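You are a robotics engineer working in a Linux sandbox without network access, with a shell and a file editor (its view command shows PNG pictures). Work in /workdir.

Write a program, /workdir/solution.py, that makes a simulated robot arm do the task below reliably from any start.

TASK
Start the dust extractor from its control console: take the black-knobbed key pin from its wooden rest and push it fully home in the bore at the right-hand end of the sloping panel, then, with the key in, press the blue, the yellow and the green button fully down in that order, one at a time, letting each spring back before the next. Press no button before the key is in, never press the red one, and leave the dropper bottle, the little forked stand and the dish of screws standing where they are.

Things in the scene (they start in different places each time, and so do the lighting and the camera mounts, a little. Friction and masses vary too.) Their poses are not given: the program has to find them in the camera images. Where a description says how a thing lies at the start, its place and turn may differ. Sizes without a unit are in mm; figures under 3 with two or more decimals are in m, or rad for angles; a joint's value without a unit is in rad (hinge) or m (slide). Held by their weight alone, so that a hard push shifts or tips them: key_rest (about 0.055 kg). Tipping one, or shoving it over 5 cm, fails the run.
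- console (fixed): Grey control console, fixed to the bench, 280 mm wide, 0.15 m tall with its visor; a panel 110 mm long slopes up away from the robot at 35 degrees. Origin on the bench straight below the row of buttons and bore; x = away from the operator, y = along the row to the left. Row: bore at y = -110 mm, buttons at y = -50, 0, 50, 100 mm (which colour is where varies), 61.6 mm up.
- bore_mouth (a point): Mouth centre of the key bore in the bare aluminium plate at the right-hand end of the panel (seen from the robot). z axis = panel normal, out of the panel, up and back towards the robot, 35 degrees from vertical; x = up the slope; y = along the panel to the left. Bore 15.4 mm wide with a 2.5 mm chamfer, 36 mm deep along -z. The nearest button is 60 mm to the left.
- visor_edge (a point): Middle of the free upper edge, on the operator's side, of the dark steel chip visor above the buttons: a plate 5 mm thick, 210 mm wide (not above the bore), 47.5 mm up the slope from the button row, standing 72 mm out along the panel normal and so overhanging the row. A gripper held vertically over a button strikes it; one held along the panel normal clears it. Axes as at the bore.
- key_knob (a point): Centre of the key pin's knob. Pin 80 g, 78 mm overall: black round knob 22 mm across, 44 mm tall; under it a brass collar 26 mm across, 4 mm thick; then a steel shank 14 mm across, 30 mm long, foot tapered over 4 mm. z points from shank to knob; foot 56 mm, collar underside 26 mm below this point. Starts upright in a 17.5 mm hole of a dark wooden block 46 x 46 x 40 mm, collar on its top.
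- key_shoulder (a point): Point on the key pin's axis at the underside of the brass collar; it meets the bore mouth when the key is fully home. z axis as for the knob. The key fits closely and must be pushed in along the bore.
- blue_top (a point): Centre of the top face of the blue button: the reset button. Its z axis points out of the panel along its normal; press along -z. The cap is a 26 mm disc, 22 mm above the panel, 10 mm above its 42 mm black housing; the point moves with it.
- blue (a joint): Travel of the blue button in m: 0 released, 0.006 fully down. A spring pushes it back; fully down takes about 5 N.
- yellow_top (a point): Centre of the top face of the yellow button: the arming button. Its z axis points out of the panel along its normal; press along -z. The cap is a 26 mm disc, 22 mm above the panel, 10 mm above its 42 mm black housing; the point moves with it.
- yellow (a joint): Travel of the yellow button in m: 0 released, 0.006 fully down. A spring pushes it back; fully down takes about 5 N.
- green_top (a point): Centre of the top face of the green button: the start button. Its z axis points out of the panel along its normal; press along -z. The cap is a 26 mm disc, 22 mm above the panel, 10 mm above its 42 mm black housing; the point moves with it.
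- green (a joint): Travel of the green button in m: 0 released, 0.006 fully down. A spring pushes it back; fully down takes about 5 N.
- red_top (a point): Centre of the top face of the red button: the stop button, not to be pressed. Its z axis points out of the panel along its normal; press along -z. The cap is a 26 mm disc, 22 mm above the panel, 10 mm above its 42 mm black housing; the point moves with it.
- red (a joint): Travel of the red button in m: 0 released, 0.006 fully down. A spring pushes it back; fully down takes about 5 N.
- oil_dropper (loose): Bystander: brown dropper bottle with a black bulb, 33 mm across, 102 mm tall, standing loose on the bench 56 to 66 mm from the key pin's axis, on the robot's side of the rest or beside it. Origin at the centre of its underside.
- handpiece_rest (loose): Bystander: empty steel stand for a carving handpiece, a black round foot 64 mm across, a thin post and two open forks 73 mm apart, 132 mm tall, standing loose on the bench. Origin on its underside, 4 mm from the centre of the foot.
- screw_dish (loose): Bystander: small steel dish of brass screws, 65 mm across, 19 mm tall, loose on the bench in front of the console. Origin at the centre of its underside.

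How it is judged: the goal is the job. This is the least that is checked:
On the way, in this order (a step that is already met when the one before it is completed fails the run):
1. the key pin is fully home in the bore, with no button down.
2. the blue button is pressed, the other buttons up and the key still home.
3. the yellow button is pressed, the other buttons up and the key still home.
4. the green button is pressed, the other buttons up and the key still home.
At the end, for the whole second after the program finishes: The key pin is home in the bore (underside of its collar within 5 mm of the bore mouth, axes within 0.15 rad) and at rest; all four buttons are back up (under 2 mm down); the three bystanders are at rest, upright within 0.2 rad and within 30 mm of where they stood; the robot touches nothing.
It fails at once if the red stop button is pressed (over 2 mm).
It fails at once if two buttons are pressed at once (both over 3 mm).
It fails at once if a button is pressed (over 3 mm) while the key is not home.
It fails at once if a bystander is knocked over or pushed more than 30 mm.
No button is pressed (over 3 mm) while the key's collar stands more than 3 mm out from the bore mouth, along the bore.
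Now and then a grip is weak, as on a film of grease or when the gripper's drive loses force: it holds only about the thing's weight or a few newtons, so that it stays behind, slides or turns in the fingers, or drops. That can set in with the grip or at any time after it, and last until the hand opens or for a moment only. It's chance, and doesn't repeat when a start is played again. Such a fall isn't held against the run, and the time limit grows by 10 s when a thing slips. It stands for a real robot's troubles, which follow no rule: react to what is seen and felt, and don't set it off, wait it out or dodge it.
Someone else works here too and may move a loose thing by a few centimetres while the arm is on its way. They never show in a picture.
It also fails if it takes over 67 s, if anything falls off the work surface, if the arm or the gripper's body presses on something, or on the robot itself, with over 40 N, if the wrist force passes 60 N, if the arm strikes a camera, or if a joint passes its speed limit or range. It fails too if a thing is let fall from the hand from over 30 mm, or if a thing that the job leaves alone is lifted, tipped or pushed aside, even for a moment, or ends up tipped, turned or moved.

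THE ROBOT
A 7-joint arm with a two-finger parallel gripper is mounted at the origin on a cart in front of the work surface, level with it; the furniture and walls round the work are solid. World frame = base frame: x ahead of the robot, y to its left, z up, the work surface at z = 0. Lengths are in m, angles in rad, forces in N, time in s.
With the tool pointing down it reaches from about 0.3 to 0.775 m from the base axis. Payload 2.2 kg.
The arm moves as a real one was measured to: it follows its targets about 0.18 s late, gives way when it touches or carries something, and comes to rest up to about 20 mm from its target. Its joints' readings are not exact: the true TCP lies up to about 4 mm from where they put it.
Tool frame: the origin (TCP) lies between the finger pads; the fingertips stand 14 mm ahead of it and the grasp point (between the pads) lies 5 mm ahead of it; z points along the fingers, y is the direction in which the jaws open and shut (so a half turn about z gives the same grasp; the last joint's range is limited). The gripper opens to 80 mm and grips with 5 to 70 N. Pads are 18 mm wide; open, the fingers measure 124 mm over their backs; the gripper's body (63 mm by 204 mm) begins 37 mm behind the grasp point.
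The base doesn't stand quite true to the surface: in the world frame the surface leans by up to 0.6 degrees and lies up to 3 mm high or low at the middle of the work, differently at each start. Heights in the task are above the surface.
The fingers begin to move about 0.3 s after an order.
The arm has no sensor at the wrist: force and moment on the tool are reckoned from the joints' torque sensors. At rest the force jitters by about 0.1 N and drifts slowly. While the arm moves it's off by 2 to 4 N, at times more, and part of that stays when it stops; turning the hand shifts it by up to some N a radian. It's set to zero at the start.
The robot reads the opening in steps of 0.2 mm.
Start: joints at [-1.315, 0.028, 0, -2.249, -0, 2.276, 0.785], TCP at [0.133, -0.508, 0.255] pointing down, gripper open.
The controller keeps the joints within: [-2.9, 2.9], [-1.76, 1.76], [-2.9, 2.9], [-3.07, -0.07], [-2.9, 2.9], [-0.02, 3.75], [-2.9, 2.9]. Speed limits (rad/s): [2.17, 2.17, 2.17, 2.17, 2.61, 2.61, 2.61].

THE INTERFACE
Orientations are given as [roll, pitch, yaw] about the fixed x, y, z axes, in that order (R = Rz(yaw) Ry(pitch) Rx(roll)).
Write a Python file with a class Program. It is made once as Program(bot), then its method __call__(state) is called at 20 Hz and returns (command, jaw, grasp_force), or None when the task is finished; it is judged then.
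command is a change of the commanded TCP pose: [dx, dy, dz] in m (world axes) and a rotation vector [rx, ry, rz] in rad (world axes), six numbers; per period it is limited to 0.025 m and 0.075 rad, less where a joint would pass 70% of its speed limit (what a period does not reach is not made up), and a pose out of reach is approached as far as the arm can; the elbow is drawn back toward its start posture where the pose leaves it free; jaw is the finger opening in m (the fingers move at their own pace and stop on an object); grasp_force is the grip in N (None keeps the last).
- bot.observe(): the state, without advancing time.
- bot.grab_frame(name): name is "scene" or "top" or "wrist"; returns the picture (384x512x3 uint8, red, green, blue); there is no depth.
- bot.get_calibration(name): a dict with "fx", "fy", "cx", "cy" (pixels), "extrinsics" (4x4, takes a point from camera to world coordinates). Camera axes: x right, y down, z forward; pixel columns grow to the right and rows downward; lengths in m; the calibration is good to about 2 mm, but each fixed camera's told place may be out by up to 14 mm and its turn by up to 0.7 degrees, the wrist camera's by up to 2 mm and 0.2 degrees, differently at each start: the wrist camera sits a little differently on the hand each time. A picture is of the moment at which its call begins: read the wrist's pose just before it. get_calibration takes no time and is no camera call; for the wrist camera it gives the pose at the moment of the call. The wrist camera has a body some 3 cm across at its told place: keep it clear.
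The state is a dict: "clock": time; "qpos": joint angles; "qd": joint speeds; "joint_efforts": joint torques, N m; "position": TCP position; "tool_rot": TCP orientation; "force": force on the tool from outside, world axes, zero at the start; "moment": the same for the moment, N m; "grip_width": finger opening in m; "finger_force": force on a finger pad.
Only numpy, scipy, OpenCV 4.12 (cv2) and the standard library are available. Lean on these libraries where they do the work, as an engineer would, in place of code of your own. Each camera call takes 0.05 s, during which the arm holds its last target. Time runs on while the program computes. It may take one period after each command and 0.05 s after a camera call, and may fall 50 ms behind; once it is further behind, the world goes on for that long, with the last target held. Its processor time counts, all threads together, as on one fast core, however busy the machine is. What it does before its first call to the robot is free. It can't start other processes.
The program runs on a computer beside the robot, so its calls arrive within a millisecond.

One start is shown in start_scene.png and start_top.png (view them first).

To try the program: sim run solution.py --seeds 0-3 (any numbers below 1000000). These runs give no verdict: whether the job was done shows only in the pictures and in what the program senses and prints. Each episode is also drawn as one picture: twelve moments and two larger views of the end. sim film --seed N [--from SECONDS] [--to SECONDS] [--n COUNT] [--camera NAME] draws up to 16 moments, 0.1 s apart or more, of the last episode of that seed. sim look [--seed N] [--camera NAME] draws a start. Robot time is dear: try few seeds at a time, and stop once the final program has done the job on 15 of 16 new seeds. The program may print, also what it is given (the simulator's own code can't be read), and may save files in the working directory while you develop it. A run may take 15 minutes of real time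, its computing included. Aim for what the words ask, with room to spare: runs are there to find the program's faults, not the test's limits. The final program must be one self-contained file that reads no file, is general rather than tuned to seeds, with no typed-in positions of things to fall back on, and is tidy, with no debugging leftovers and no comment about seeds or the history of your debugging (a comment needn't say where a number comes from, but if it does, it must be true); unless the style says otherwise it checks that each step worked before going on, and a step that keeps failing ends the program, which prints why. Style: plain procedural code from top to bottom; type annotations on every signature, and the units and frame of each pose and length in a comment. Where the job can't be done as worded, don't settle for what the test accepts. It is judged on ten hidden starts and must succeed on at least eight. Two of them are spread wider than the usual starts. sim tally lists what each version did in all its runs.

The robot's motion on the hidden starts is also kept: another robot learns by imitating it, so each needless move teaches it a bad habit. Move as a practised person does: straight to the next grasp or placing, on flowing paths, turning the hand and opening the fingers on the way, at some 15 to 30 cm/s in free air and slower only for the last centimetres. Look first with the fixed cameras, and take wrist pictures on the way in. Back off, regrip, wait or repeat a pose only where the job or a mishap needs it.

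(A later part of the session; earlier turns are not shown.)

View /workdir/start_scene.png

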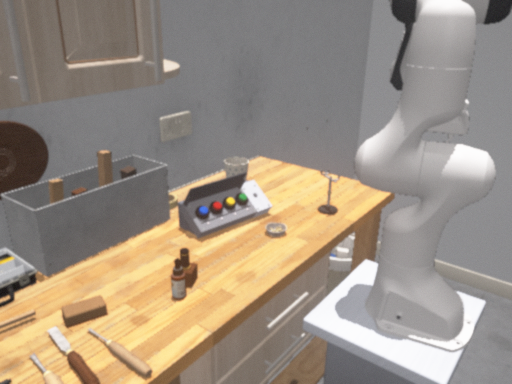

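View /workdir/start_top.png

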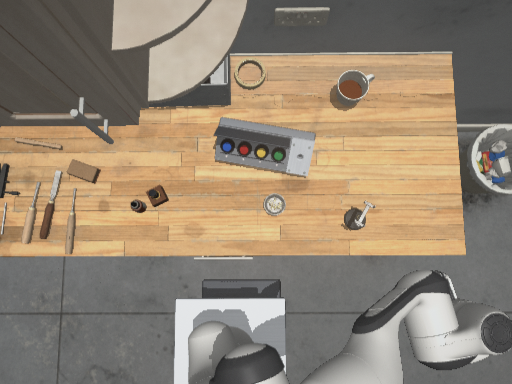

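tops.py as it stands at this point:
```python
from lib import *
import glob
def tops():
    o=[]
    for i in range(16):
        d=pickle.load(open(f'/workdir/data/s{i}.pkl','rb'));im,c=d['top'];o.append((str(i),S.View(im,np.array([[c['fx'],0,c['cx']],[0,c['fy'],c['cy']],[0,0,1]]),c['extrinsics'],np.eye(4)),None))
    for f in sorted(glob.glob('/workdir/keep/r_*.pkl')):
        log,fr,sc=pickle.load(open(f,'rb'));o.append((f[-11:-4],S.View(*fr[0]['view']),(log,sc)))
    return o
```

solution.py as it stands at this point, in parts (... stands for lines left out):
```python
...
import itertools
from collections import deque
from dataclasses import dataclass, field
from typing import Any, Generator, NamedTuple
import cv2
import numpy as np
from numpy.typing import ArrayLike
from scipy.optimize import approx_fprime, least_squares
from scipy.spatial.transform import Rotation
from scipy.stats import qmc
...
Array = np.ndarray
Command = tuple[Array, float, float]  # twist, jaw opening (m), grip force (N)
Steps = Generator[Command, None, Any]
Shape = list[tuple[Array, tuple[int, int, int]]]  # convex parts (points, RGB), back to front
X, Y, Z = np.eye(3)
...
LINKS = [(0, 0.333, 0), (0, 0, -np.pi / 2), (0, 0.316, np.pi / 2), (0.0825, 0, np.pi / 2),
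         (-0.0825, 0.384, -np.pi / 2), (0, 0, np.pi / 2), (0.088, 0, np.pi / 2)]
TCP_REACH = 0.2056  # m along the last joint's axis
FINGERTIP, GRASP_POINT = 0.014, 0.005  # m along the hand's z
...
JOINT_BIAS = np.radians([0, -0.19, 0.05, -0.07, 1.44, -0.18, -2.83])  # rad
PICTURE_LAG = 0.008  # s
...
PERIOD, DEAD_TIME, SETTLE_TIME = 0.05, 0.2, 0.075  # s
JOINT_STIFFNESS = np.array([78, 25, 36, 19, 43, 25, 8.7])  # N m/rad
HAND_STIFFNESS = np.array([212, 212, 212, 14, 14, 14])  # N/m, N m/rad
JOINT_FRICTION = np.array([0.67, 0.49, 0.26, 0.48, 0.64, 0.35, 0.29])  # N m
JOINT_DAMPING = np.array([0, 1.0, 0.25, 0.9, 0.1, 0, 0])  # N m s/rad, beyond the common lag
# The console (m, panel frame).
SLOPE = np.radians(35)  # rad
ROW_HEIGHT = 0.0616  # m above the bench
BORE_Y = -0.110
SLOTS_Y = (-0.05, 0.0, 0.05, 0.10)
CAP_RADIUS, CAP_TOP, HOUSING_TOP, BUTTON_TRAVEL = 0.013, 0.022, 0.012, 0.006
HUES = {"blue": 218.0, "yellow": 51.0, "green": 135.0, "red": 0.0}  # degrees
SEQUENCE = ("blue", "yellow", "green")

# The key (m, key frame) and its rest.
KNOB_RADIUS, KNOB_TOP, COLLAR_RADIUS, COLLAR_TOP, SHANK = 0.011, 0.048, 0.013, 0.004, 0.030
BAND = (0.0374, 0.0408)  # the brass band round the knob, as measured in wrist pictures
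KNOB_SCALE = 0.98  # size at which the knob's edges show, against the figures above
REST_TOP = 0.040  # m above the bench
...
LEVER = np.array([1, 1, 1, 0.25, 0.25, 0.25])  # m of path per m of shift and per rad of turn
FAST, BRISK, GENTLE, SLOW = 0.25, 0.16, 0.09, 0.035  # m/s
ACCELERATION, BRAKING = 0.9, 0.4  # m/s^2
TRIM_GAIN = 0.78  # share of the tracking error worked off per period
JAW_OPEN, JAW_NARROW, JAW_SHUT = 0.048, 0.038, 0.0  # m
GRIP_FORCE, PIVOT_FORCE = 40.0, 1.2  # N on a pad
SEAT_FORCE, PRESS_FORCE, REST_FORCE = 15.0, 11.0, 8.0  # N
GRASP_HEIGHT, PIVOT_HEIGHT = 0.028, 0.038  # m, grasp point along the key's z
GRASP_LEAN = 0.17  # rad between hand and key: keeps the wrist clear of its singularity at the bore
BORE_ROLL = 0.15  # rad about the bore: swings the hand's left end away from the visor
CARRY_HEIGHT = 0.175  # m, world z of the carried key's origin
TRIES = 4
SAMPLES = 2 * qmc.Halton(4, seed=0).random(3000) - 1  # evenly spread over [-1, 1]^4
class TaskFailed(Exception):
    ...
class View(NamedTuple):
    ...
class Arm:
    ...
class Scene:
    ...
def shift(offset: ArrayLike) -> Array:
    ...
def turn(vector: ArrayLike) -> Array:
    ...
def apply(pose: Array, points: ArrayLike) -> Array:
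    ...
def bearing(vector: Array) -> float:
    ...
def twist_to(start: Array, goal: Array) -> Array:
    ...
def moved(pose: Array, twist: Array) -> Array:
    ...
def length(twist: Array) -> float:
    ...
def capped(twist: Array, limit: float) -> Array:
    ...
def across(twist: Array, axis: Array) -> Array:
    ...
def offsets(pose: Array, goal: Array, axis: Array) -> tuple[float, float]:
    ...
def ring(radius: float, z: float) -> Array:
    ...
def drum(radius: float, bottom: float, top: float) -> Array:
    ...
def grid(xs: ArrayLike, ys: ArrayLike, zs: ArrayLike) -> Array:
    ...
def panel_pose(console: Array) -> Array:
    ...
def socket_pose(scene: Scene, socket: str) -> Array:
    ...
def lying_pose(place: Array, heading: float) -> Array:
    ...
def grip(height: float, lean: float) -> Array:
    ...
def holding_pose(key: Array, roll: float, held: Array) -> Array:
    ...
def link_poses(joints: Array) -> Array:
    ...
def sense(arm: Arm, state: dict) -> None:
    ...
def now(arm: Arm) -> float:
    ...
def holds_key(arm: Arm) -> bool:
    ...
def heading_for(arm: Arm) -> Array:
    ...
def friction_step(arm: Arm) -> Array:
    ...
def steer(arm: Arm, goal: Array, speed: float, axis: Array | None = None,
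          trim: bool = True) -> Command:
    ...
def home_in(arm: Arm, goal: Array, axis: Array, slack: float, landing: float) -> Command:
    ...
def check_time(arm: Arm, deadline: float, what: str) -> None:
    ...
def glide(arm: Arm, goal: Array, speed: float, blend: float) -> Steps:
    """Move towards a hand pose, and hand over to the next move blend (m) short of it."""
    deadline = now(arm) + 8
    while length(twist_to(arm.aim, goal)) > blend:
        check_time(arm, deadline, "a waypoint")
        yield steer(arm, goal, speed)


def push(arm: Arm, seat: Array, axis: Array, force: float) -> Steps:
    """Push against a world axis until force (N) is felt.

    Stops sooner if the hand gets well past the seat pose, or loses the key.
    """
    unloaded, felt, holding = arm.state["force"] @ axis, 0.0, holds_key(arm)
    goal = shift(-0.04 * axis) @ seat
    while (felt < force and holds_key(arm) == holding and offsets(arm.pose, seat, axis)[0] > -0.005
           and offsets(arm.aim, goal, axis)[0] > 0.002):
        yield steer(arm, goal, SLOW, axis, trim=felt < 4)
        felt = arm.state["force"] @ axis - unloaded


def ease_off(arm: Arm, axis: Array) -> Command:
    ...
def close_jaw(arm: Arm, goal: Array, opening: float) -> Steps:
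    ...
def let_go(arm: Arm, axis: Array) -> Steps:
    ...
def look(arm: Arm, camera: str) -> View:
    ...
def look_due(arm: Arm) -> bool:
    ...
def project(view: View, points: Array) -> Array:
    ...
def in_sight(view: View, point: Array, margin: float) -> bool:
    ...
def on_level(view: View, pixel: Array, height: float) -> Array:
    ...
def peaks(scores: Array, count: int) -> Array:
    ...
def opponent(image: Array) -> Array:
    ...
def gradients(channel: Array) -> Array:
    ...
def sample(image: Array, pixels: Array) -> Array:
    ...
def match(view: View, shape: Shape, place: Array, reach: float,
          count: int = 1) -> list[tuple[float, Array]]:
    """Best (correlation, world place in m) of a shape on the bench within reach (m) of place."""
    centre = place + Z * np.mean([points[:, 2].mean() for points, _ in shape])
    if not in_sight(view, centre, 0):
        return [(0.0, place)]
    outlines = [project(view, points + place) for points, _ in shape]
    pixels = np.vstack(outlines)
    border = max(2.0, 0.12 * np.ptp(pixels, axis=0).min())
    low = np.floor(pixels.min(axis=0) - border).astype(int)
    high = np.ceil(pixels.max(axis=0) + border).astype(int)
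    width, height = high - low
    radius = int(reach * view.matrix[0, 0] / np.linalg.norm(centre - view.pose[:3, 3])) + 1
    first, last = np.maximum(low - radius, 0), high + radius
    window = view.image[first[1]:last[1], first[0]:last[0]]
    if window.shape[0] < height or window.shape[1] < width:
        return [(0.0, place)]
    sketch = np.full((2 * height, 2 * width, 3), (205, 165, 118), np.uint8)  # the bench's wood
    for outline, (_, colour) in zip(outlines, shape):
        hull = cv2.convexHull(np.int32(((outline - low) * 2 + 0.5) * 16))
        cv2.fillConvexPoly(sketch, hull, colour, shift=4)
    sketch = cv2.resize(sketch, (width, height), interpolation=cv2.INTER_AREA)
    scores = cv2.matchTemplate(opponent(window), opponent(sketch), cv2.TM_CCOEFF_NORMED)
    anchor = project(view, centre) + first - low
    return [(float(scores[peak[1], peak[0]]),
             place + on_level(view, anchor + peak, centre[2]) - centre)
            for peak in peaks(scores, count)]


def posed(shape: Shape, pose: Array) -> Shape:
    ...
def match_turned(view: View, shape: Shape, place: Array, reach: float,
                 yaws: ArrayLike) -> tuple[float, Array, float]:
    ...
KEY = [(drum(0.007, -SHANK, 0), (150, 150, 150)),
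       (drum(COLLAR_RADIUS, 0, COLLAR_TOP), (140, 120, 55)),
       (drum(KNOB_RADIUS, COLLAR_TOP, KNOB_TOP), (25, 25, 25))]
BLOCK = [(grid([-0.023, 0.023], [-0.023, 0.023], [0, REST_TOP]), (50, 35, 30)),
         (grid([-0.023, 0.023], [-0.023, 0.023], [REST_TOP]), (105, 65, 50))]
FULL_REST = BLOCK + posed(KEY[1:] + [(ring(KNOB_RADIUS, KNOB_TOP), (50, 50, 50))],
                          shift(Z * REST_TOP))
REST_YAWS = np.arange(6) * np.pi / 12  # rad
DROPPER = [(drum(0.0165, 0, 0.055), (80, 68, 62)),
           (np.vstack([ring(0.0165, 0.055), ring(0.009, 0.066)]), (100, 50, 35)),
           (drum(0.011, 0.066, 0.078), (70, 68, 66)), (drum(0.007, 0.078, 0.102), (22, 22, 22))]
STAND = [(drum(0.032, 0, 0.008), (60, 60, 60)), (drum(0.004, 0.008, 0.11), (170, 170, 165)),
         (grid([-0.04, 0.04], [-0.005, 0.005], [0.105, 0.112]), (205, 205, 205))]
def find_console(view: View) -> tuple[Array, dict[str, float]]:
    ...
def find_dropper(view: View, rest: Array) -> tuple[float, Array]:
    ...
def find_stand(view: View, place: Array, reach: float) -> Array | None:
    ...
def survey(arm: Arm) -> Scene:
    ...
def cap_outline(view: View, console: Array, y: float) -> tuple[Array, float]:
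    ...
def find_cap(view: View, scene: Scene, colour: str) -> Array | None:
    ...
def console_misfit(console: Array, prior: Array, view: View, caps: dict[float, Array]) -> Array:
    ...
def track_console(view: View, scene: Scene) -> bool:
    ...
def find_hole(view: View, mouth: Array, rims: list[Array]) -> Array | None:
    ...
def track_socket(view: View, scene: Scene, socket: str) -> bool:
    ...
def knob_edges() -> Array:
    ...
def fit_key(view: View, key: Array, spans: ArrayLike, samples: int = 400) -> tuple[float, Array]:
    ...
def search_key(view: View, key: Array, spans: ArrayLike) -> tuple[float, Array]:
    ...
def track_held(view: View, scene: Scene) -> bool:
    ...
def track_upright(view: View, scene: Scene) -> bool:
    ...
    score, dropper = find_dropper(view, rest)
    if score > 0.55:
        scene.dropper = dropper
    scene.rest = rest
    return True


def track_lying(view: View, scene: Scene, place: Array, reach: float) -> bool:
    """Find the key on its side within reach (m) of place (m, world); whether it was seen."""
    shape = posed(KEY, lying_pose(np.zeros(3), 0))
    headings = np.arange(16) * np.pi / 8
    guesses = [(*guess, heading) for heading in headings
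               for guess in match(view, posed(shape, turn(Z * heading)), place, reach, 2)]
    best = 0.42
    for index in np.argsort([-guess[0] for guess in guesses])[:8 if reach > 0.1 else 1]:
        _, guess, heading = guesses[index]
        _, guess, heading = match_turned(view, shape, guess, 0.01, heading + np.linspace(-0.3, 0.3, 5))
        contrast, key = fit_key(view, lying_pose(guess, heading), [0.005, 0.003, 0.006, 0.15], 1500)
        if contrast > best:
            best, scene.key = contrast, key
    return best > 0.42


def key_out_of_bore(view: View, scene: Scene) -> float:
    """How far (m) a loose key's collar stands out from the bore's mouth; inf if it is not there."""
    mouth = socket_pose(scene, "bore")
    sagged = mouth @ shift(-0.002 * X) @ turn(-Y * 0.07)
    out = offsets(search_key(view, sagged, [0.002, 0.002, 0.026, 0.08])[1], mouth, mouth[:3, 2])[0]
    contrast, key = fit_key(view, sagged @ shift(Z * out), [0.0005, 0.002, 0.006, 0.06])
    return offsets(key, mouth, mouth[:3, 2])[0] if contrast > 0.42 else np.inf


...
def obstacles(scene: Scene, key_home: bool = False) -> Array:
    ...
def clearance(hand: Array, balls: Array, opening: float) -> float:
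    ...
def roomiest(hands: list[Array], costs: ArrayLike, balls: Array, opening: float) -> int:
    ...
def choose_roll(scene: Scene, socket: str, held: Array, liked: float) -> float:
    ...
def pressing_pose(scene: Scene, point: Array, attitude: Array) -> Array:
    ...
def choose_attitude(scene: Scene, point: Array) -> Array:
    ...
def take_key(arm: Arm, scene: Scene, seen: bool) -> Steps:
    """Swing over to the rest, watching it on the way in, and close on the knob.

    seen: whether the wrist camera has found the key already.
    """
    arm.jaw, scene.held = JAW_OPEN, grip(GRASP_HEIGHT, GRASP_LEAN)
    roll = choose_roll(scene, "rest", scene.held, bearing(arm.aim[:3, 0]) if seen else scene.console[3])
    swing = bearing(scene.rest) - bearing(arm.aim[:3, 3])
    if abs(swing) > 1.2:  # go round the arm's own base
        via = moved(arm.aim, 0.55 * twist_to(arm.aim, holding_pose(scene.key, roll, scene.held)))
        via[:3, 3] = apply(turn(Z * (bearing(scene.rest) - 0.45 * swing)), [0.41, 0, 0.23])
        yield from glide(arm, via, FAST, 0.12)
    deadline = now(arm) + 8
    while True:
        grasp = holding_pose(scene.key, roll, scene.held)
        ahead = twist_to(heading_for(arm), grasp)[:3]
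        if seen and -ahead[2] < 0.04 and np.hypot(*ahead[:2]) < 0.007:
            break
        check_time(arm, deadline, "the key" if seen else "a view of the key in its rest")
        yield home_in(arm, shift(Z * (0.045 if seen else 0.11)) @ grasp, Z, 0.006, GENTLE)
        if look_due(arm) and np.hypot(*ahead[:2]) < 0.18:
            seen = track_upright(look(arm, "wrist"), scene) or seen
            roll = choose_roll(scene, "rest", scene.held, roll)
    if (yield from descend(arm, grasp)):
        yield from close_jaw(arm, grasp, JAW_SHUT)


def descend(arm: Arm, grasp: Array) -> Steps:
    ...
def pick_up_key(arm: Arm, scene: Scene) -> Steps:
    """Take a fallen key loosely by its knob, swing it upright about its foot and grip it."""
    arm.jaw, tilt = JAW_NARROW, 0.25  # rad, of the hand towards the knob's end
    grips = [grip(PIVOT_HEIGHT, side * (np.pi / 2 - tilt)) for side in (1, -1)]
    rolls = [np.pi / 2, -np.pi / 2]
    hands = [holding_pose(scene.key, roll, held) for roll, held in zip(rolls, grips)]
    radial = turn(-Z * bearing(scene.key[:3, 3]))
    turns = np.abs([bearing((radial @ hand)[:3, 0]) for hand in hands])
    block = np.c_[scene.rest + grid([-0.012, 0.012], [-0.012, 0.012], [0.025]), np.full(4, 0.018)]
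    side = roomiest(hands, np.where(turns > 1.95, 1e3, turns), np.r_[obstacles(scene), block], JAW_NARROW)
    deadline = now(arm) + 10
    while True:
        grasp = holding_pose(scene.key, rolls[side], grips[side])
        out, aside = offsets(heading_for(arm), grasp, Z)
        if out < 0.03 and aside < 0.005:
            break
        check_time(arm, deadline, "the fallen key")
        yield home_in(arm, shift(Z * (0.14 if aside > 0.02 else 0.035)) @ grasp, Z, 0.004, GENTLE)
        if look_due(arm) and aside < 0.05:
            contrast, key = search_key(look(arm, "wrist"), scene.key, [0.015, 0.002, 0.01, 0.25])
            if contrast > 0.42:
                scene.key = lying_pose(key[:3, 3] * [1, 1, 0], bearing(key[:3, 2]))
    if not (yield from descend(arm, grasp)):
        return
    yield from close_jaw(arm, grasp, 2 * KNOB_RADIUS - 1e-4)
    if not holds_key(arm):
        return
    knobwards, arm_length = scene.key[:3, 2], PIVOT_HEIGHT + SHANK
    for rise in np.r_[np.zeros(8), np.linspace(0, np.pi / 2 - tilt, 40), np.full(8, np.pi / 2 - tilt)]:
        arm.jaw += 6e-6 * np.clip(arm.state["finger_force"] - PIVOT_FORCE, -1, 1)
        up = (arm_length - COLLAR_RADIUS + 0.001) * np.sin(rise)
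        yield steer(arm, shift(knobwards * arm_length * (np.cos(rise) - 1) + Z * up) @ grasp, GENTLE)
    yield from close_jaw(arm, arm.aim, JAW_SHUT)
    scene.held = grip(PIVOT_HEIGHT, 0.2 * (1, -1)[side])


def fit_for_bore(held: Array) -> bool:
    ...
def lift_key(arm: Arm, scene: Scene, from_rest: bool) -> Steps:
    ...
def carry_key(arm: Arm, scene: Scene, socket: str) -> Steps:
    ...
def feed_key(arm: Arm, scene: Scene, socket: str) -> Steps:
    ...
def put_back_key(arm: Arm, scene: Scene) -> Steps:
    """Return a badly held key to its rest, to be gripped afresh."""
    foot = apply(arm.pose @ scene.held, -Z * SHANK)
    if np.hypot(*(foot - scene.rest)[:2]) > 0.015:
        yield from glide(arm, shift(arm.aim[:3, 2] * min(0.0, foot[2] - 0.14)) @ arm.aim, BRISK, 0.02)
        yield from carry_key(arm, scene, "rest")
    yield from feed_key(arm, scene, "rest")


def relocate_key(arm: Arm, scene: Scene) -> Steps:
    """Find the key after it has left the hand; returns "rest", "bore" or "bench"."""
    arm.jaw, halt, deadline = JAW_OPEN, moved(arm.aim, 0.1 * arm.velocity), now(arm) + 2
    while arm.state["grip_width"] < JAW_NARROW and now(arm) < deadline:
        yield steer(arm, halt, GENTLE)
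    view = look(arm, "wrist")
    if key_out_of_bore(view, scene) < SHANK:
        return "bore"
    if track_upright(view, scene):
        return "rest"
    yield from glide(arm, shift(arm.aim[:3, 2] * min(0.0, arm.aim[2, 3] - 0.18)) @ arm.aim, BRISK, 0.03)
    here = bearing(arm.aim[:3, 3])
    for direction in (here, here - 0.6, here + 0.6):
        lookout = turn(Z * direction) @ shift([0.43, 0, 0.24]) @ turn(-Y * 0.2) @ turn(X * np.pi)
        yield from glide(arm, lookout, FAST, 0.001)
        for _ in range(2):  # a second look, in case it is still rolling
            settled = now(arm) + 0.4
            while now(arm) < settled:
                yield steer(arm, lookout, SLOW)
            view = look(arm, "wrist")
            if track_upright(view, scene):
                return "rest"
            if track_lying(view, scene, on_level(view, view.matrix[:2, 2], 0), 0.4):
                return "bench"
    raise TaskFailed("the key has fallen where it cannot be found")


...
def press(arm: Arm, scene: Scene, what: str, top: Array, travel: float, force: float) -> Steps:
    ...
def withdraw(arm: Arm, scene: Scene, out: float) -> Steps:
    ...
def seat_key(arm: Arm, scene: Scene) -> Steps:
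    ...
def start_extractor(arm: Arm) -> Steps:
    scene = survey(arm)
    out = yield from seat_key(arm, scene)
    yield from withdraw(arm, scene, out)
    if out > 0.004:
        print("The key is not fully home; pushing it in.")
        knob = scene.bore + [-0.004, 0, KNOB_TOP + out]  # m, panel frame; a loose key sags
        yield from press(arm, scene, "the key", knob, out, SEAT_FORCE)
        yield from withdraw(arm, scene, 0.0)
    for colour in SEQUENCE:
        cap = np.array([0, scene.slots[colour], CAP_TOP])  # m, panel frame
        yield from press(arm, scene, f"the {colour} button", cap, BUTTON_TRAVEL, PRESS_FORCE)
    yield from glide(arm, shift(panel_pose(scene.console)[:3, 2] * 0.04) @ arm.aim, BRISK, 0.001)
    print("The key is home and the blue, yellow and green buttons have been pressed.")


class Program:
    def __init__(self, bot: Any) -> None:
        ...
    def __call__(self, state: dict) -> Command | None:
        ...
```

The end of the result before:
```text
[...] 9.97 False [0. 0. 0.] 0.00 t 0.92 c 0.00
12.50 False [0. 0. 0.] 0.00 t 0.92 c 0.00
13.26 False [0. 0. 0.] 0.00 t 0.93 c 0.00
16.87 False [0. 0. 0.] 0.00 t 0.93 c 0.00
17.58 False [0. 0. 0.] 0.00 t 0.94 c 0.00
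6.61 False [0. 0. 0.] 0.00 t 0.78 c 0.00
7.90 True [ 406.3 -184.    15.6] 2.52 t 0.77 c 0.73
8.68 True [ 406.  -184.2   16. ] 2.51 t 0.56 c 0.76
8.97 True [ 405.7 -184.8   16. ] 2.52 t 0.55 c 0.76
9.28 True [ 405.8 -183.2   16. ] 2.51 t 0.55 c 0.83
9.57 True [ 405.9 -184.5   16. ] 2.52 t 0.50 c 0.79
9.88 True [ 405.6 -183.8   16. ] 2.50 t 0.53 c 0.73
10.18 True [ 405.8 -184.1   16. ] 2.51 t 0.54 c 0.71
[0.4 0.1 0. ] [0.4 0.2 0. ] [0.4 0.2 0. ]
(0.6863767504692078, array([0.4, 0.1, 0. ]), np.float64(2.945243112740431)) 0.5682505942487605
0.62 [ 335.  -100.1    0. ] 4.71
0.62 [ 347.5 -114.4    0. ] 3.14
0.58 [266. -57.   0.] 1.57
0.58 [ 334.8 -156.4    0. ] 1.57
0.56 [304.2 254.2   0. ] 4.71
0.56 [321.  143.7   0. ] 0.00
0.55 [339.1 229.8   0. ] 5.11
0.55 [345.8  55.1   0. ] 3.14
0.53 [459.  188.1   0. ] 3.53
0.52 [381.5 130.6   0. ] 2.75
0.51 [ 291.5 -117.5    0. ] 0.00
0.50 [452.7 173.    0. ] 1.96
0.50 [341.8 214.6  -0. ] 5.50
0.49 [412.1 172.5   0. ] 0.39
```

```bash
cd /workdir && python - <<'E'
s=open('solution.py').read()
a=s.index("def track_lying");b=s.index("def key_out_of_bore")
s=s[:a]+'''def track_lying(view: View, scene: Scene) -> bool:
    """Find the key on its side anywhere in a wrist picture; whether it was seen."""
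    to_origin = shift(-Z * KNOB_TOP / 2)  # from the knob's centre, key frame
    shape = posed(KEY, lying_pose(np.zeros(3), 0) @ to_origin)
    blot = [(drum(KNOB_RADIUS, 0.008, 0.016), (25, 25, 25))]
    guesses = [match_turned(view, shape, place, 0.018, np.arange(16) * np.pi / 8)
               for _, place in match(view, blot, on_level(view, view.matrix[:2, 2], 0), 0.4, 24)]
    best, seen = 0.0, False
    for _, place, heading in sorted(guesses, key=lambda guess: -guess[0])[:4]:
        score, place, heading = match_turned(view, shape, place, 0.006,
                                             heading + np.linspace(-0.2, 0.2, 5))
        contrast, key = fit_key(view, lying_pose(place, heading) @ to_origin,
                                [0.005, 0.003, 0.006, 0.15], 1500)
        print('   ',round(score,2),round(contrast,2),place*1e3,heading)
        if score > 0.55 and contrast > 0.42 and score + contrast > best:
            best, seen, scene.key = score + contrast, True, key
    return seen


'''+s[b:]
s=s.replace("track_lying(view, scene, on_level(view, view.matrix[:2, 2], 0), 0.4)","track_lying(view, scene)")
open('solution.py','w').write(s)
E
sed -i 's/,sc,S.on_level(v,v.matrix\[:2,2\],0),.4)$/,sc)/; /^log,fr,fin=pickle.load(open(.keep\/drop21/,$d' t8.py; python t8.py
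```

```text
    0.65 0.34 [307.9  81.6   0. ] 4.71238898038469
    0.65 0.27 [311.8 -15.    0. ] 4.71238898038469
    0.65 0.34 [307.9  81.7   0. ] 4.71238898038469
    0.65 0.27 [311.8 -15.    0. ] 4.71238898038469
7.43 False [0. 0. 0.] 0.00 t 0.86 c 0.00
    0.61 0.25 [424.6  17.1   0. ] 1.5707963267948966
    0.61 0.33 [340.9  59.7   0. ] 1.4707963267948965
    0.61 0.32 [340.9  59.7   0. ] 1.4707963267948965
    0.63 0.16 [313.7 -87.1   0. ] 3.241592653589793
8.29 False [0. 0. 0.] 0.00 t 0.86 c 0.00
    0.61 0.24 [ 335.2 -128.7    0. ] 4.71238898038469
    0.63 0.2 [ 320.1 -114.6    0. ] 3.241592653589793
    0.58 0.33 [350.3 198.6   0. ] 5.005088062083415
    0.56 0.18 [421.6 216.2   0. ] 3.141592653589793
9.28 False [0. 0. 0.] 0.00 t 0.77 c 0.00
    0.62 0.24 [ 337.6 -129.3    0. ] 4.71238898038469
    0.63 0.2 [ 322.4 -115.3    0. ] 3.241592653589793
    0.58 0.34 [350.7 198.3   0. ] 5.005088062083415
    0.62 0.23 [408.2  20.2  -0. ] 1.6707963267948966
9.97 False [0. 0. 0.] 0.00 t 0.74 c 0.00
    0.6 0.13 [ 205.4 -276.6    0. ] 2.648893571891069
    0.59 0.09 [232.3 -81.3   0. ] 4.2196898986859654
    0.57 0.19 [375.5 -60.7   0. ] 5.597787143782138
    0.56 0.23 [ 414.6 -324.1    0. ] 2.648893571891069
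12.50 False [0. 0. 0.] 0.00 t 0.72 c 0.00
    0.6 0.13 [ 203.4 -278.7    0. ] 2.648893571891069
    0.57 0.18 [374.6 -63.3  -0. ] 5.597787143782138
    0.59 0.1 [232.1 -83.5  -0. ] 4.2196898986859654
    0.56 0.23 [ 420.3 -327.7    0. ] 2.648893571891069
13.26 False [0. 0. 0.] 0.00 t 0.73 c 0.00
    0.63 0.4 [420.5 217.3   0. ] 3.8269908169872413
    0.63 0.4 [420.6 217.3   0. ] 3.8269908169872413
    0.58 0.23 [375.8 180.7   0. ] 5.205088062083414
    0.57 0.22 [375.8 180.6   0. ] 5.205088062083414
16.87 False [0. 0. 0.] 0.00 t 0.73 c 0.00
    0.63 0.38 [420.6 218.1   0. ] 3.8269908169872413
    0.63 0.38 [420.5 218.1   0. ] 3.8269908169872413
    0.57 0.21 [376.1 181.    0. ] 5.205088062083414
    0.57 0.21 [376.2 180.9   0. ] 5.205088062083414
17.58 False [0. 0. 0.] 0.00 t 0.75 c 0.00
    0.55 0.2 [ 386.2 -265.8    0. ] 2.848893571891069
    0.55 0.2 [ 386.2 -265.8    0. ] 2.848893571891069
    0.52 0.3 [ 397.2 -322.8    0. ] 1.1780972450961724
    0.51 0.3 [ 397.3 -322.8    0. ] 1.1780972450961724
6.61 False [0. 0. 0.] 0.00 t 0.78 c 0.00
    0.77 0.73 [ 384.6 -169.1    0. ] 2.556194490192345
    0.77 0.73 [ 384.6 -169.     0. ] 2.556194490192345
    0.62 0.09 [245.8 -67.1   0. ] 4.319689898685965
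    0.6 0.35 [ 383.4 -265.5    0. ] 2.948893571891069
7.90 True [ 406.5 -183.8   16. ] 2.52 t 0.77 c 0.73
    0.77 0.76 [ 385.2 -169.7    0. ] 2.556194490192345
    0.77 0.76 [ 385.2 -169.7    0. ] 2.556194490192345
    0.61 0.1 [242.9 -62.7   0. ] 4.319689898685965
    0.6 0.35 [ 383.4 -265.4    0. ] 2.948893571891069
8.68 True [ 406.  -184.2   16. ] 2.51 t 0.77 c 0.76
    0.78 0.76 [ 385.4 -171.7   -0. ] 2.556194490192345
    0.78 0.76 [ 385.4 -171.6    0. ] 2.556194490192345
    0.62 0.15 [247.8 -53.7   0. ] 4.2196898986859654
    0.59 0.35 [ 383.1 -266.2    0. ] 2.948893571891069
8.97 True [ 405.7 -184.9   16. ] 2.52 t 0.74 c 0.76
    0.83 0.83 [ 387.1 -169.6    0. ] 2.556194490192345
    0.83 0.83 [ 387.1 -169.6    0. ] 2.556194490192345
    0.83 0.83 [ 387.1 -169.5    0. ] 2.556194490192345
    0.62 0.33 [ 383.  -263.4    0. ] 2.948893571891069
9.28 True [ 405.9 -183.2   16. ] 2.51 t 0.84 c 0.83
    0.82 0.78 [ 386.6 -171.4    0. ] 2.556194490192345
    0.82 0.78 [ 386.5 -171.4    0. ] 2.556194490192345
    0.82 0.78 [ 386.5 -171.3    0. ] 2.556194490192345
    0.82 0.78 [ 386.5 -171.3    0. ] 2.556194490192345
9.57 True [ 405.8 -184.6   16. ] 2.52 t 1.02 c 0.79
    0.78 0.73 [ 385.4 -170.     0. ] 2.556194490192345
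    0.78 0.73 [ 385.4 -169.9    0. ] 2.556194490192345
    0.78 0.73 [ 385.3 -169.9    0. ] 2.556194490192345
    0.68 0.34 [ 383.2 -262.9    0. ] 2.948893571891069
9.88 True [ 405.5 -183.9   16. ] 2.50 t 1.12 c 0.73
    0.76 0.7 [ 386.  -169.4    0. ] 2.456194490192345
    0.76 0.7 [ 385.5 -169.8    0. ] 2.556194490192345
    0.76 0.7 [ 385.5 -169.8    0. ] 2.556194490192345
    0.69 0.39 [ 383.8 -263.3    0. ] 2.948893571891069
10.18 True [ 405.9 -184.1   16. ] 2.51 t 1.28 c 0.71
```

```bash
cd /workdir && python - <<'E'
s=open('solution.py').read()
a=s.index("def track_lying");b=s.index("def key_out_of_bore")
s=s[:a]+'''def from_above(view: View) -> View:
    """A picture as it would be if its camera were turned to look straight down."""
    pose = shift(view.pose[:3, 3]) @ turn(Z * bearing(view.pose[:3, 0])) @ turn(X * np.pi)
    matrix = np.diag([0.7, 0.7, 1]) @ view.matrix
    middle = matrix @ pose[:3, :3].T @ view.pose[:3, 2]
    matrix[:2, 2] += view.matrix[:2, 2] - middle[:2] / middle[2]
    warp = matrix @ pose[:3, :3].T @ view.pose[:3, :3] @ np.linalg.inv(view.matrix)
    image = cv2.warpPerspective(view.image, warp, view.image.shape[1::-1], borderValue=WOOD)
    return View(image, matrix, pose, view.hand)


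def track_lying(view: View, scene: Scene) -> bool:
    """Find the key on its side anywhere in a wrist picture; whether it was seen."""
    plan, shape = from_above(view), posed(KEY, lying_pose(np.zeros(3), 0))
    middle = on_level(view, view.matrix[:2, 2], 0)
    guesses = [(*guess, heading) for heading in np.arange(24) * np.pi / 12
               for guess in match(plan, posed(shape, turn(Z * heading)), middle, 0.5, 3)]
    best, seen = 1.1, False
    for _, place, heading in sorted(guesses, key=lambda guess: -guess[0])[:12]:
        score, place, heading = match_turned(view, shape, place, 0.01,
                                             heading + np.linspace(-0.2, 0.2, 5))
        contrast, key = fit_key(view, lying_pose(place, heading), [0.005, 0.003, 0.006, 0.15], 1000)
        if score+contrast>1:print('   ',round(_,2),round(score,2),round(contrast,2),place*1e3,heading)
        if contrast > 0.42 and score + contrast > best:
            best, seen, scene.key = score + contrast, True, key
    return seen


'''+s[b:]
s=s.replace("(205, 165, 118), np.uint8)  # the bench's wood","WOOD, np.uint8)").replace('SEQUENCE = (','WOOD = (205, 165, 118)  # RGB of the bench\nSEQUENCE = (')
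open('solution.py','w').write(s)
E
python t8.py
```

```text
    0.61 0.64 0.55 [390.  134.1   0. ] 2.8797932657906435
    0.59 0.63 0.39 [313.   53.8   0. ] 1.7325957145940458
7.43 True [390.  134.6  16. ] 2.91 t 1.22 c 0.56
    0.68 0.69 0.48 [382.8 134.8   0. ] 2.8797932657906435
    0.62 0.61 0.56 [332.7 146.    0. ] 6.121385919380436
8.29 True [338.7 146.7  10. ] -0.21 t 1.16 c 0.56
    0.68 0.66 0.57 [382.2 137.6   0. ] 2.9797932657906436
    0.6 0.59 0.55 [333.  145.2   0. ] 6.121385919380436
    0.6 0.6 0.52 [333.  146.6   0. ] -0.2
9.28 True [379.3 137.3  11. ] 2.92 t 1.19 c 0.57
    0.69 0.67 0.57 [382.6 137.3   0. ] 2.9797932657906436
9.97 True [378.8 137.7  10. ] 2.92 t 1.22 c 0.57
12.50 False [0. 0. 0.] 0.00 t 1.20 c 0.00
13.26 False [0. 0. 0.] 0.00 t 1.11 c 0.00
    0.64 0.63 0.4 [438.9 233.1   0. ] 3.826990816987241
    0.63 0.63 0.38 [438.1 233.2   0. ] 3.865191429188092
16.87 False [0. 0. 0.] 0.00 t 1.13 c 0.00
    0.63 0.63 0.38 [439.3 232.6   0. ] 3.826990816987241
17.58 False [0. 0. 0.] 0.00 t 1.14 c 0.00
6.61 False [0. 0. 0.] 0.00 t 1.15 c 0.00
    0.73 0.79 0.73 [ 404.4 -182.7    0. ] 2.5179938779914943
    0.66 0.76 0.73 [ 404.8 -182.     0. ] 2.556194490192345
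    0.64 0.78 0.73 [ 407.1 -184.1    0. ] 2.5179938779914943
    0.64 0.63 0.37 [ 362.2 -152.     0. ] 5.659586531581287
    0.59 0.77 0.73 [ 407.  -184.2    0. ] 2.556194490192345
7.90 True [ 406.3 -183.9   15.7] 2.52 t 1.12 c 0.73
    0.72 0.79 0.76 [ 405.  -183.4    0. ] 2.5179938779914943
    0.66 0.77 0.76 [ 405.  -182.4    0. ] 2.556194490192345
    0.62 0.76 0.76 [ 406.8 -183.1    0. ] 2.556194490192345
    0.62 0.64 0.39 [ 362.2 -152.7    0. ] 5.659586531581287
8.68 True [ 406. -184.   16.] 2.51 t 1.00 c 0.76
    0.75 0.8 0.76 [ 405.3 -185.5    0. ] 2.5179938779914943
    0.66 0.79 0.76 [ 405.3 -184.5    0. ] 2.556194490192345
    0.64 0.66 0.45 [ 361.5 -153.8    0. ] 5.659586531581287
    0.62 0.8 0.76 [ 406.1 -184.9    0. ] 2.556194490192345
    0.58 0.66 0.45 [ 360.9 -154.8    0. ] 5.697787143782138
8.97 True [ 405.7 -184.9   15.9] 2.52 t 1.11 c 0.76
    0.76 0.87 0.83 [ 407.  -184.2    0. ] 2.5179938779914943
    0.72 0.83 0.83 [ 407.3 -182.9    0. ] 2.556194490192345
    0.67 0.85 0.83 [ 407.6 -184.2    0. ] 2.5179938779914943
    0.65 0.82 0.83 [ 407.9 -183.9    0. ] 2.556194490192345
    0.64 0.67 0.53 [ 364.6 -153.1    0. ] 5.659586531581287
    0.63 0.67 0.52 [ 365.2 -152.2    0. ] 5.597787143782138
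9.28 True [ 405.9 -183.2   16. ] 2.50 t 1.07 c 0.83
    0.76 0.85 0.78 [ 406.1 -184.6   -0. ] 2.5179938779914943
    0.69 0.82 0.78 [ 406.7 -184.2   -0. ] 2.556194490192345
    0.68 0.85 0.78 [ 406.9 -185.8   -0. ] 2.5179938779914943
    0.64 0.82 0.78 [ 407.4 -185.1   -0. ] 2.556194490192345
9.57 True [ 405.8 -184.6   16. ] 2.52 t 1.04 c 0.79
    0.72 0.82 0.73 [ 405.4 -183.6    0. ] 2.5179938779914943
    0.69 0.67 0.34 [ 406.9 -267.     0. ] 2.9797932657906436
    0.68 0.78 0.72 [ 405.2 -182.8    0. ] 2.556194490192345
    0.66 0.82 0.73 [ 406.  -184.7    0. ] 2.5179938779914943
    0.64 0.68 0.34 [ 406.5 -267.4    0. ] 2.941592653589793
    0.62 0.66 0.46 [ 362.4 -152.5    0. ] 5.659586531581287
    0.62 0.77 0.72 [ 407.1 -184.2    0. ] 2.556194490192345
9.88 True [ 405.6 -183.8   16. ] 2.50 t 1.00 c 0.73
    0.71 0.8 0.7 [ 404.9 -183.8    0. ] 2.5179938779914943
    0.7 0.69 0.39 [ 406.6 -267.1    0. ] 2.9797932657906436
    0.67 0.76 0.7 [ 405.3 -183.4    0. ] 2.556194490192345
    0.64 0.69 0.39 [ 406.7 -267.8    0. ] 2.941592653589793
    0.63 0.79 0.7 [ 406.9 -184.7    0. ] 2.5179938779914943
    0.62 0.66 0.41 [ 362.6 -152.9    0. ] 5.659586531581287
    0.61 0.67 0.39 [ 405.7 -271.1    0. ] 2.8179938779914946
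    0.61 0.76 0.7 [ 407.2 -184.1    0. ] 2.556194490192345
    0.58 0.64 0.41 [ 361.2 -153.7    0. ] 5.697787143782138
10.18 True [ 405.9 -184.    16. ] 2.51 t 1.00 c 0.71
```

```bash
cd /workdir && python - <<'E'
s=open('solution.py').read()
def rep(a,b):
    global s
    assert s.count(a)==1,a
    s=s.replace(a,b)
rep("""        if score+contrast>1:print('   ',round(_,2),round(score,2),round(contrast,2),place*1e3,heading)
        if contrast > 0.42 and score + contrast > best:
            best, seen, scene.key = score + contrast, True, key
""","""        if contrast > 0.44 and score > best:
            best, seen, scene.key = score, True, key
""")
rep("best, seen = 1.1, False","best, seen = 0.58, False")
rep("""    side = roomiest(hands, np.where(turns > 1.95, 1e3, turns), np.r_[obstacles(scene), block], JAW_NARROW)
""","""    balls = np.r_[obstacles(scene), block]
    side = roomiest(hands, np.where(turns > 1.95, 1e3, turns), balls, JAW_NARROW)
    if clearance(hands[side], balls, JAW_NARROW) < -0.005:
        raise TaskFailed("the fallen key lies too close to other things to be picked up")
""")
rep("""    roll = choose_roll(scene, "rest", scene.held, bearing(arm.aim[:3, 0]) if seen else scene.console[3])
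""","""    liked = bearing(arm.aim[:3, 0]) if seen else scene.console[3]  # rad about the world's z
    roll = choose_roll(scene, "rest", scene.held, liked)
""")
rep("""    knobwards, arm_length = scene.key[:3, 2], PIVOT_HEIGHT + SHANK
    for rise in np.r_[np.zeros(8), np.linspace(0, np.pi / 2 - tilt, 40), np.full(8, np.pi / 2 - tilt)]:
        arm.jaw += 6e-6 * np.clip(arm.state["finger_force"] - PIVOT_FORCE, -1, 1)
        up = (arm_length - COLLAR_RADIUS + 0.001) * np.sin(rise)
        yield steer(arm, shift(knobwards * arm_length * (np.cos(rise) - 1) + Z * up) @ grasp, GENTLE)
""","""    knobwards, radius = scene.key[:3, 2], PIVOT_HEIGHT + SHANK  # m from the foot to the grasp
    for rise in np.pad(np.linspace(0, np.pi / 2 - tilt, 40), 8, mode="edge"):
        arm.jaw += 6e-6 * np.clip(arm.state["finger_force"] - PIVOT_FORCE, -1, 1)
        up = (radius - COLLAR_RADIUS + 0.001) * np.sin(rise)
        yield steer(arm, shift(knobwards * radius * (np.cos(rise) - 1) + Z * up) @ grasp, GENTLE)
""")
rep("""        yield from glide(arm, shift(arm.aim[:3, 2] * min(0.0, foot[2] - 0.14)) @ arm.aim, BRISK, 0.02)
""","""        yield from back_off(arm, 0.14 - foot[2], 0.02)
""")
rep("""    yield from glide(arm, shift(arm.aim[:3, 2] * min(0.0, arm.aim[2, 3] - 0.18)) @ arm.aim, BRISK, 0.03)
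""","""    yield from back_off(arm, 0.18 - arm.aim[2, 3], 0.03)
""")
rep("""    yield from glide(arm, shift(panel_pose(scene.console)[:3, 2] * 0.04) @ arm.aim, BRISK, 0.001)
""","""    yield from back_off(arm, 0.04, 0.001)
""")
rep('''def push(arm''','''def back_off(arm: Arm, distance: float, blend: float) -> Steps:
    """Draw the hand back along its fingers by distance (m), if that is positive; blend as above."""
    yield from glide(arm, arm.aim @ shift(-Z * max(distance, 0.0)), BRISK, blend)


def push(arm''')
open('solution.py','w').write(s)
E
awk 'length>100{print FILENAME":"FNR": "length": "$0}' solution.py; python t8.py; python - <<'E'
from tops import *
for n,v,r in tops():
    if not(r and r[1]):continue
    S.look=lambda a,c:v;sc=S.survey(None);log,fin=r
    print(n,(fin['rest']-sc.rest)[:2]*1e3,(fin['dropper']-sc.dropper)[:2]*1e3,(fin['console']-sc.console)[:2]*1e3)
E
```

```text
solution.py:639: 101:     """Points (m, key frame, x towards the camera) on the black knob's edges, then just past them."""
solution.py:798: 102:     """Hand pose, fingertips at point (m) and turned off the normal by attitude (rad); panel frame."""
7.43 True [390.  134.6  16. ] 2.91 t 1.20 c 0.56
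8.29 True [377.7 137.8  10. ] 2.91 t 1.30 c 0.48
9.28 True [379.3 137.3  11. ] 2.92 t 1.32 c 0.57
9.97 True [378.8 137.7  10. ] 2.92 t 1.31 c 0.57
12.50 False [0. 0. 0.] 0.00 t 1.28 c 0.00
13.26 False [0. 0. 0.] 0.00 t 1.26 c 0.00
16.87 False [0. 0. 0.] 0.00 t 1.30 c 0.00
17.58 False [0. 0. 0.] 0.00 t 1.19 c 0.00
6.61 False [0. 0. 0.] 0.00 t 1.12 c 0.00
7.90 True [ 406.3 -183.9   15.7] 2.52 t 1.07 c 0.73
8.68 True [ 406. -184.   16.] 2.51 t 1.06 c 0.76
8.97 True [ 405.7 -184.9   15.9] 2.52 t 1.16 c 0.76
9.28 True [ 405.9 -183.2   16. ] 2.50 t 1.16 c 0.83
9.57 True [ 405.8 -184.6   16. ] 2.52 t 1.09 c 0.79
9.88 True [ 405.6 -183.8   16. ] 2.50 t 1.08 c 0.73
10.18 True [ 405.9 -184.    16. ] 2.51 t 1.06 c 0.71
345_246 [15.3 -6.7] [0. 0.] [0. 0.]
386_274 [ 1.2 -3.8] [ 2.  -2.7] [ 4.6 -2.2]
399_170 [16.3 -0.2] [22.1  1.3] [15.9  0.2]
399_317 [-7.5  3.5] [-7.1  2.1] [-7.4  1.5]
399_350 [ -5.9 -14.6] [0. 0.] [ -4.4 -10.8]
409_275 [10.8  3.8] [13.3  2. ] [14.2  6. ]
426_289 [  1.8 -17.7] [  1.5 -18.5] [  2.2 -18.6]
427_331 [9.7 1.8] [10.7  5.7] [12.   0.8]
430_132 [-0.1  1. ] [ 0.1 -1.2] [3.4 0.9]
430_365 [-13.5  -7. ] [-7.4 -8.7] [-15.7  -6.8]
433_159 [5.6 9.5] [ 5.3 10.4] [6.3 9.4]
436_226 [ -9.9 -15.2] [ -6.5 -11.8] [-10.3 -14.8]
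440_328 [ 12.8 -18.3] [ 15.6 -21.1] [ 15.  -18.1]
442_213 [-15.7 -17.3] [-10.6 -17. ] [-12.3 -12.6]
455_295 [3.9 2.8] [3.  5.3] [2.6 3.1]
458_214 [-7.3  8.7] [-7.9  6.6] [-2.9  8.6]
459_406 [-0.7 15.7] [ 1.  14.8] [ 1.9 12.3]
483_126 [-3.1  8.4] [-0.2  8.1] [-1.5  7.5]
485_300 [-11.2  -2.9] [-13.1  -2.8] [-14.8  -3.6]
```

```bash
cd /workdir && python - <<'E'
s=open('solution.py').read()
s=s.replace("on the black knob's edges, then just past them.","on the knob's edges, then just past them.")
s=s.replace("Hand pose, fingertips at point (m) and turned off the normal by attitude (rad); panel frame.","Hand pose with the fingertips at point (m), off the normal by attitude (rad); panel frame.")
open('solution.py','w').write(s)
E
awk 'length>100' solution.py; python -m pyflakes solution.py 2>&1 | head; python mock.py ""; sim run solution.py --seeds 100-103
```

```text
{} down 2.1/3.6 grasp 0.8/2.1 lift 2.2/3.9 mouth 0.8/2.5 btn 2.0/2.6 visor 9.1/7.9 F 19.8/22.6 tg 4.5/5.4 ti 8.5/10.6 T 17.5/19.5 smax 1.7/4.3 lim 0.2/0.1 fail 0.0/0.0 msg 0.0/0.0
seed 100: ran (19.32 s, 0.92 s of it while the program computed)
  peaks (forces smoothed over 0.04 s; joint_speed as a share of its limit): {'wrist_N': 17.13, 'joint_speed': 0.49}
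  printed:
    The key is home and the blue, yellow and green buttons have been pressed.
seed 101: ran (20.43 s, 0.78 s of it while the program computed)
  peaks (forces smoothed over 0.04 s; joint_speed as a share of its limit): {'wrist_N': 22.13, 'joint_speed': 0.63}
  printed:
    The key is home and the blue, yellow and green buttons have been pressed.
seed 102: ran (16.92 s, 0.42 s of it while the program computed)
  peaks (forces smoothed over 0.04 s; joint_speed as a share of its limit): {'wrist_N': 20.62, 'joint_speed': 0.56}
  printed:
    The key is home and the blue, yellow and green buttons have been pressed.
seed 103: ran (20.62 s, 0.82 s of it while the program computed)
  peaks (forces smoothed over 0.04 s; joint_speed as a share of its limit): {'wrist_N': 20.04, 'joint_speed': 0.66}
  printed:
    The key is home and the blue, yellow and green buttons have been pressed.
seed 100 drawn, picture: /workdir/pics/film_62_100.png
seed 101 drawn, picture: /workdir/pics/film_62_101.png
seed 102 drawn, picture: /workdir/pics/film_62_102.png
seed 103 drawn, picture: /workdir/pics/film_62_103.png
4 run
```

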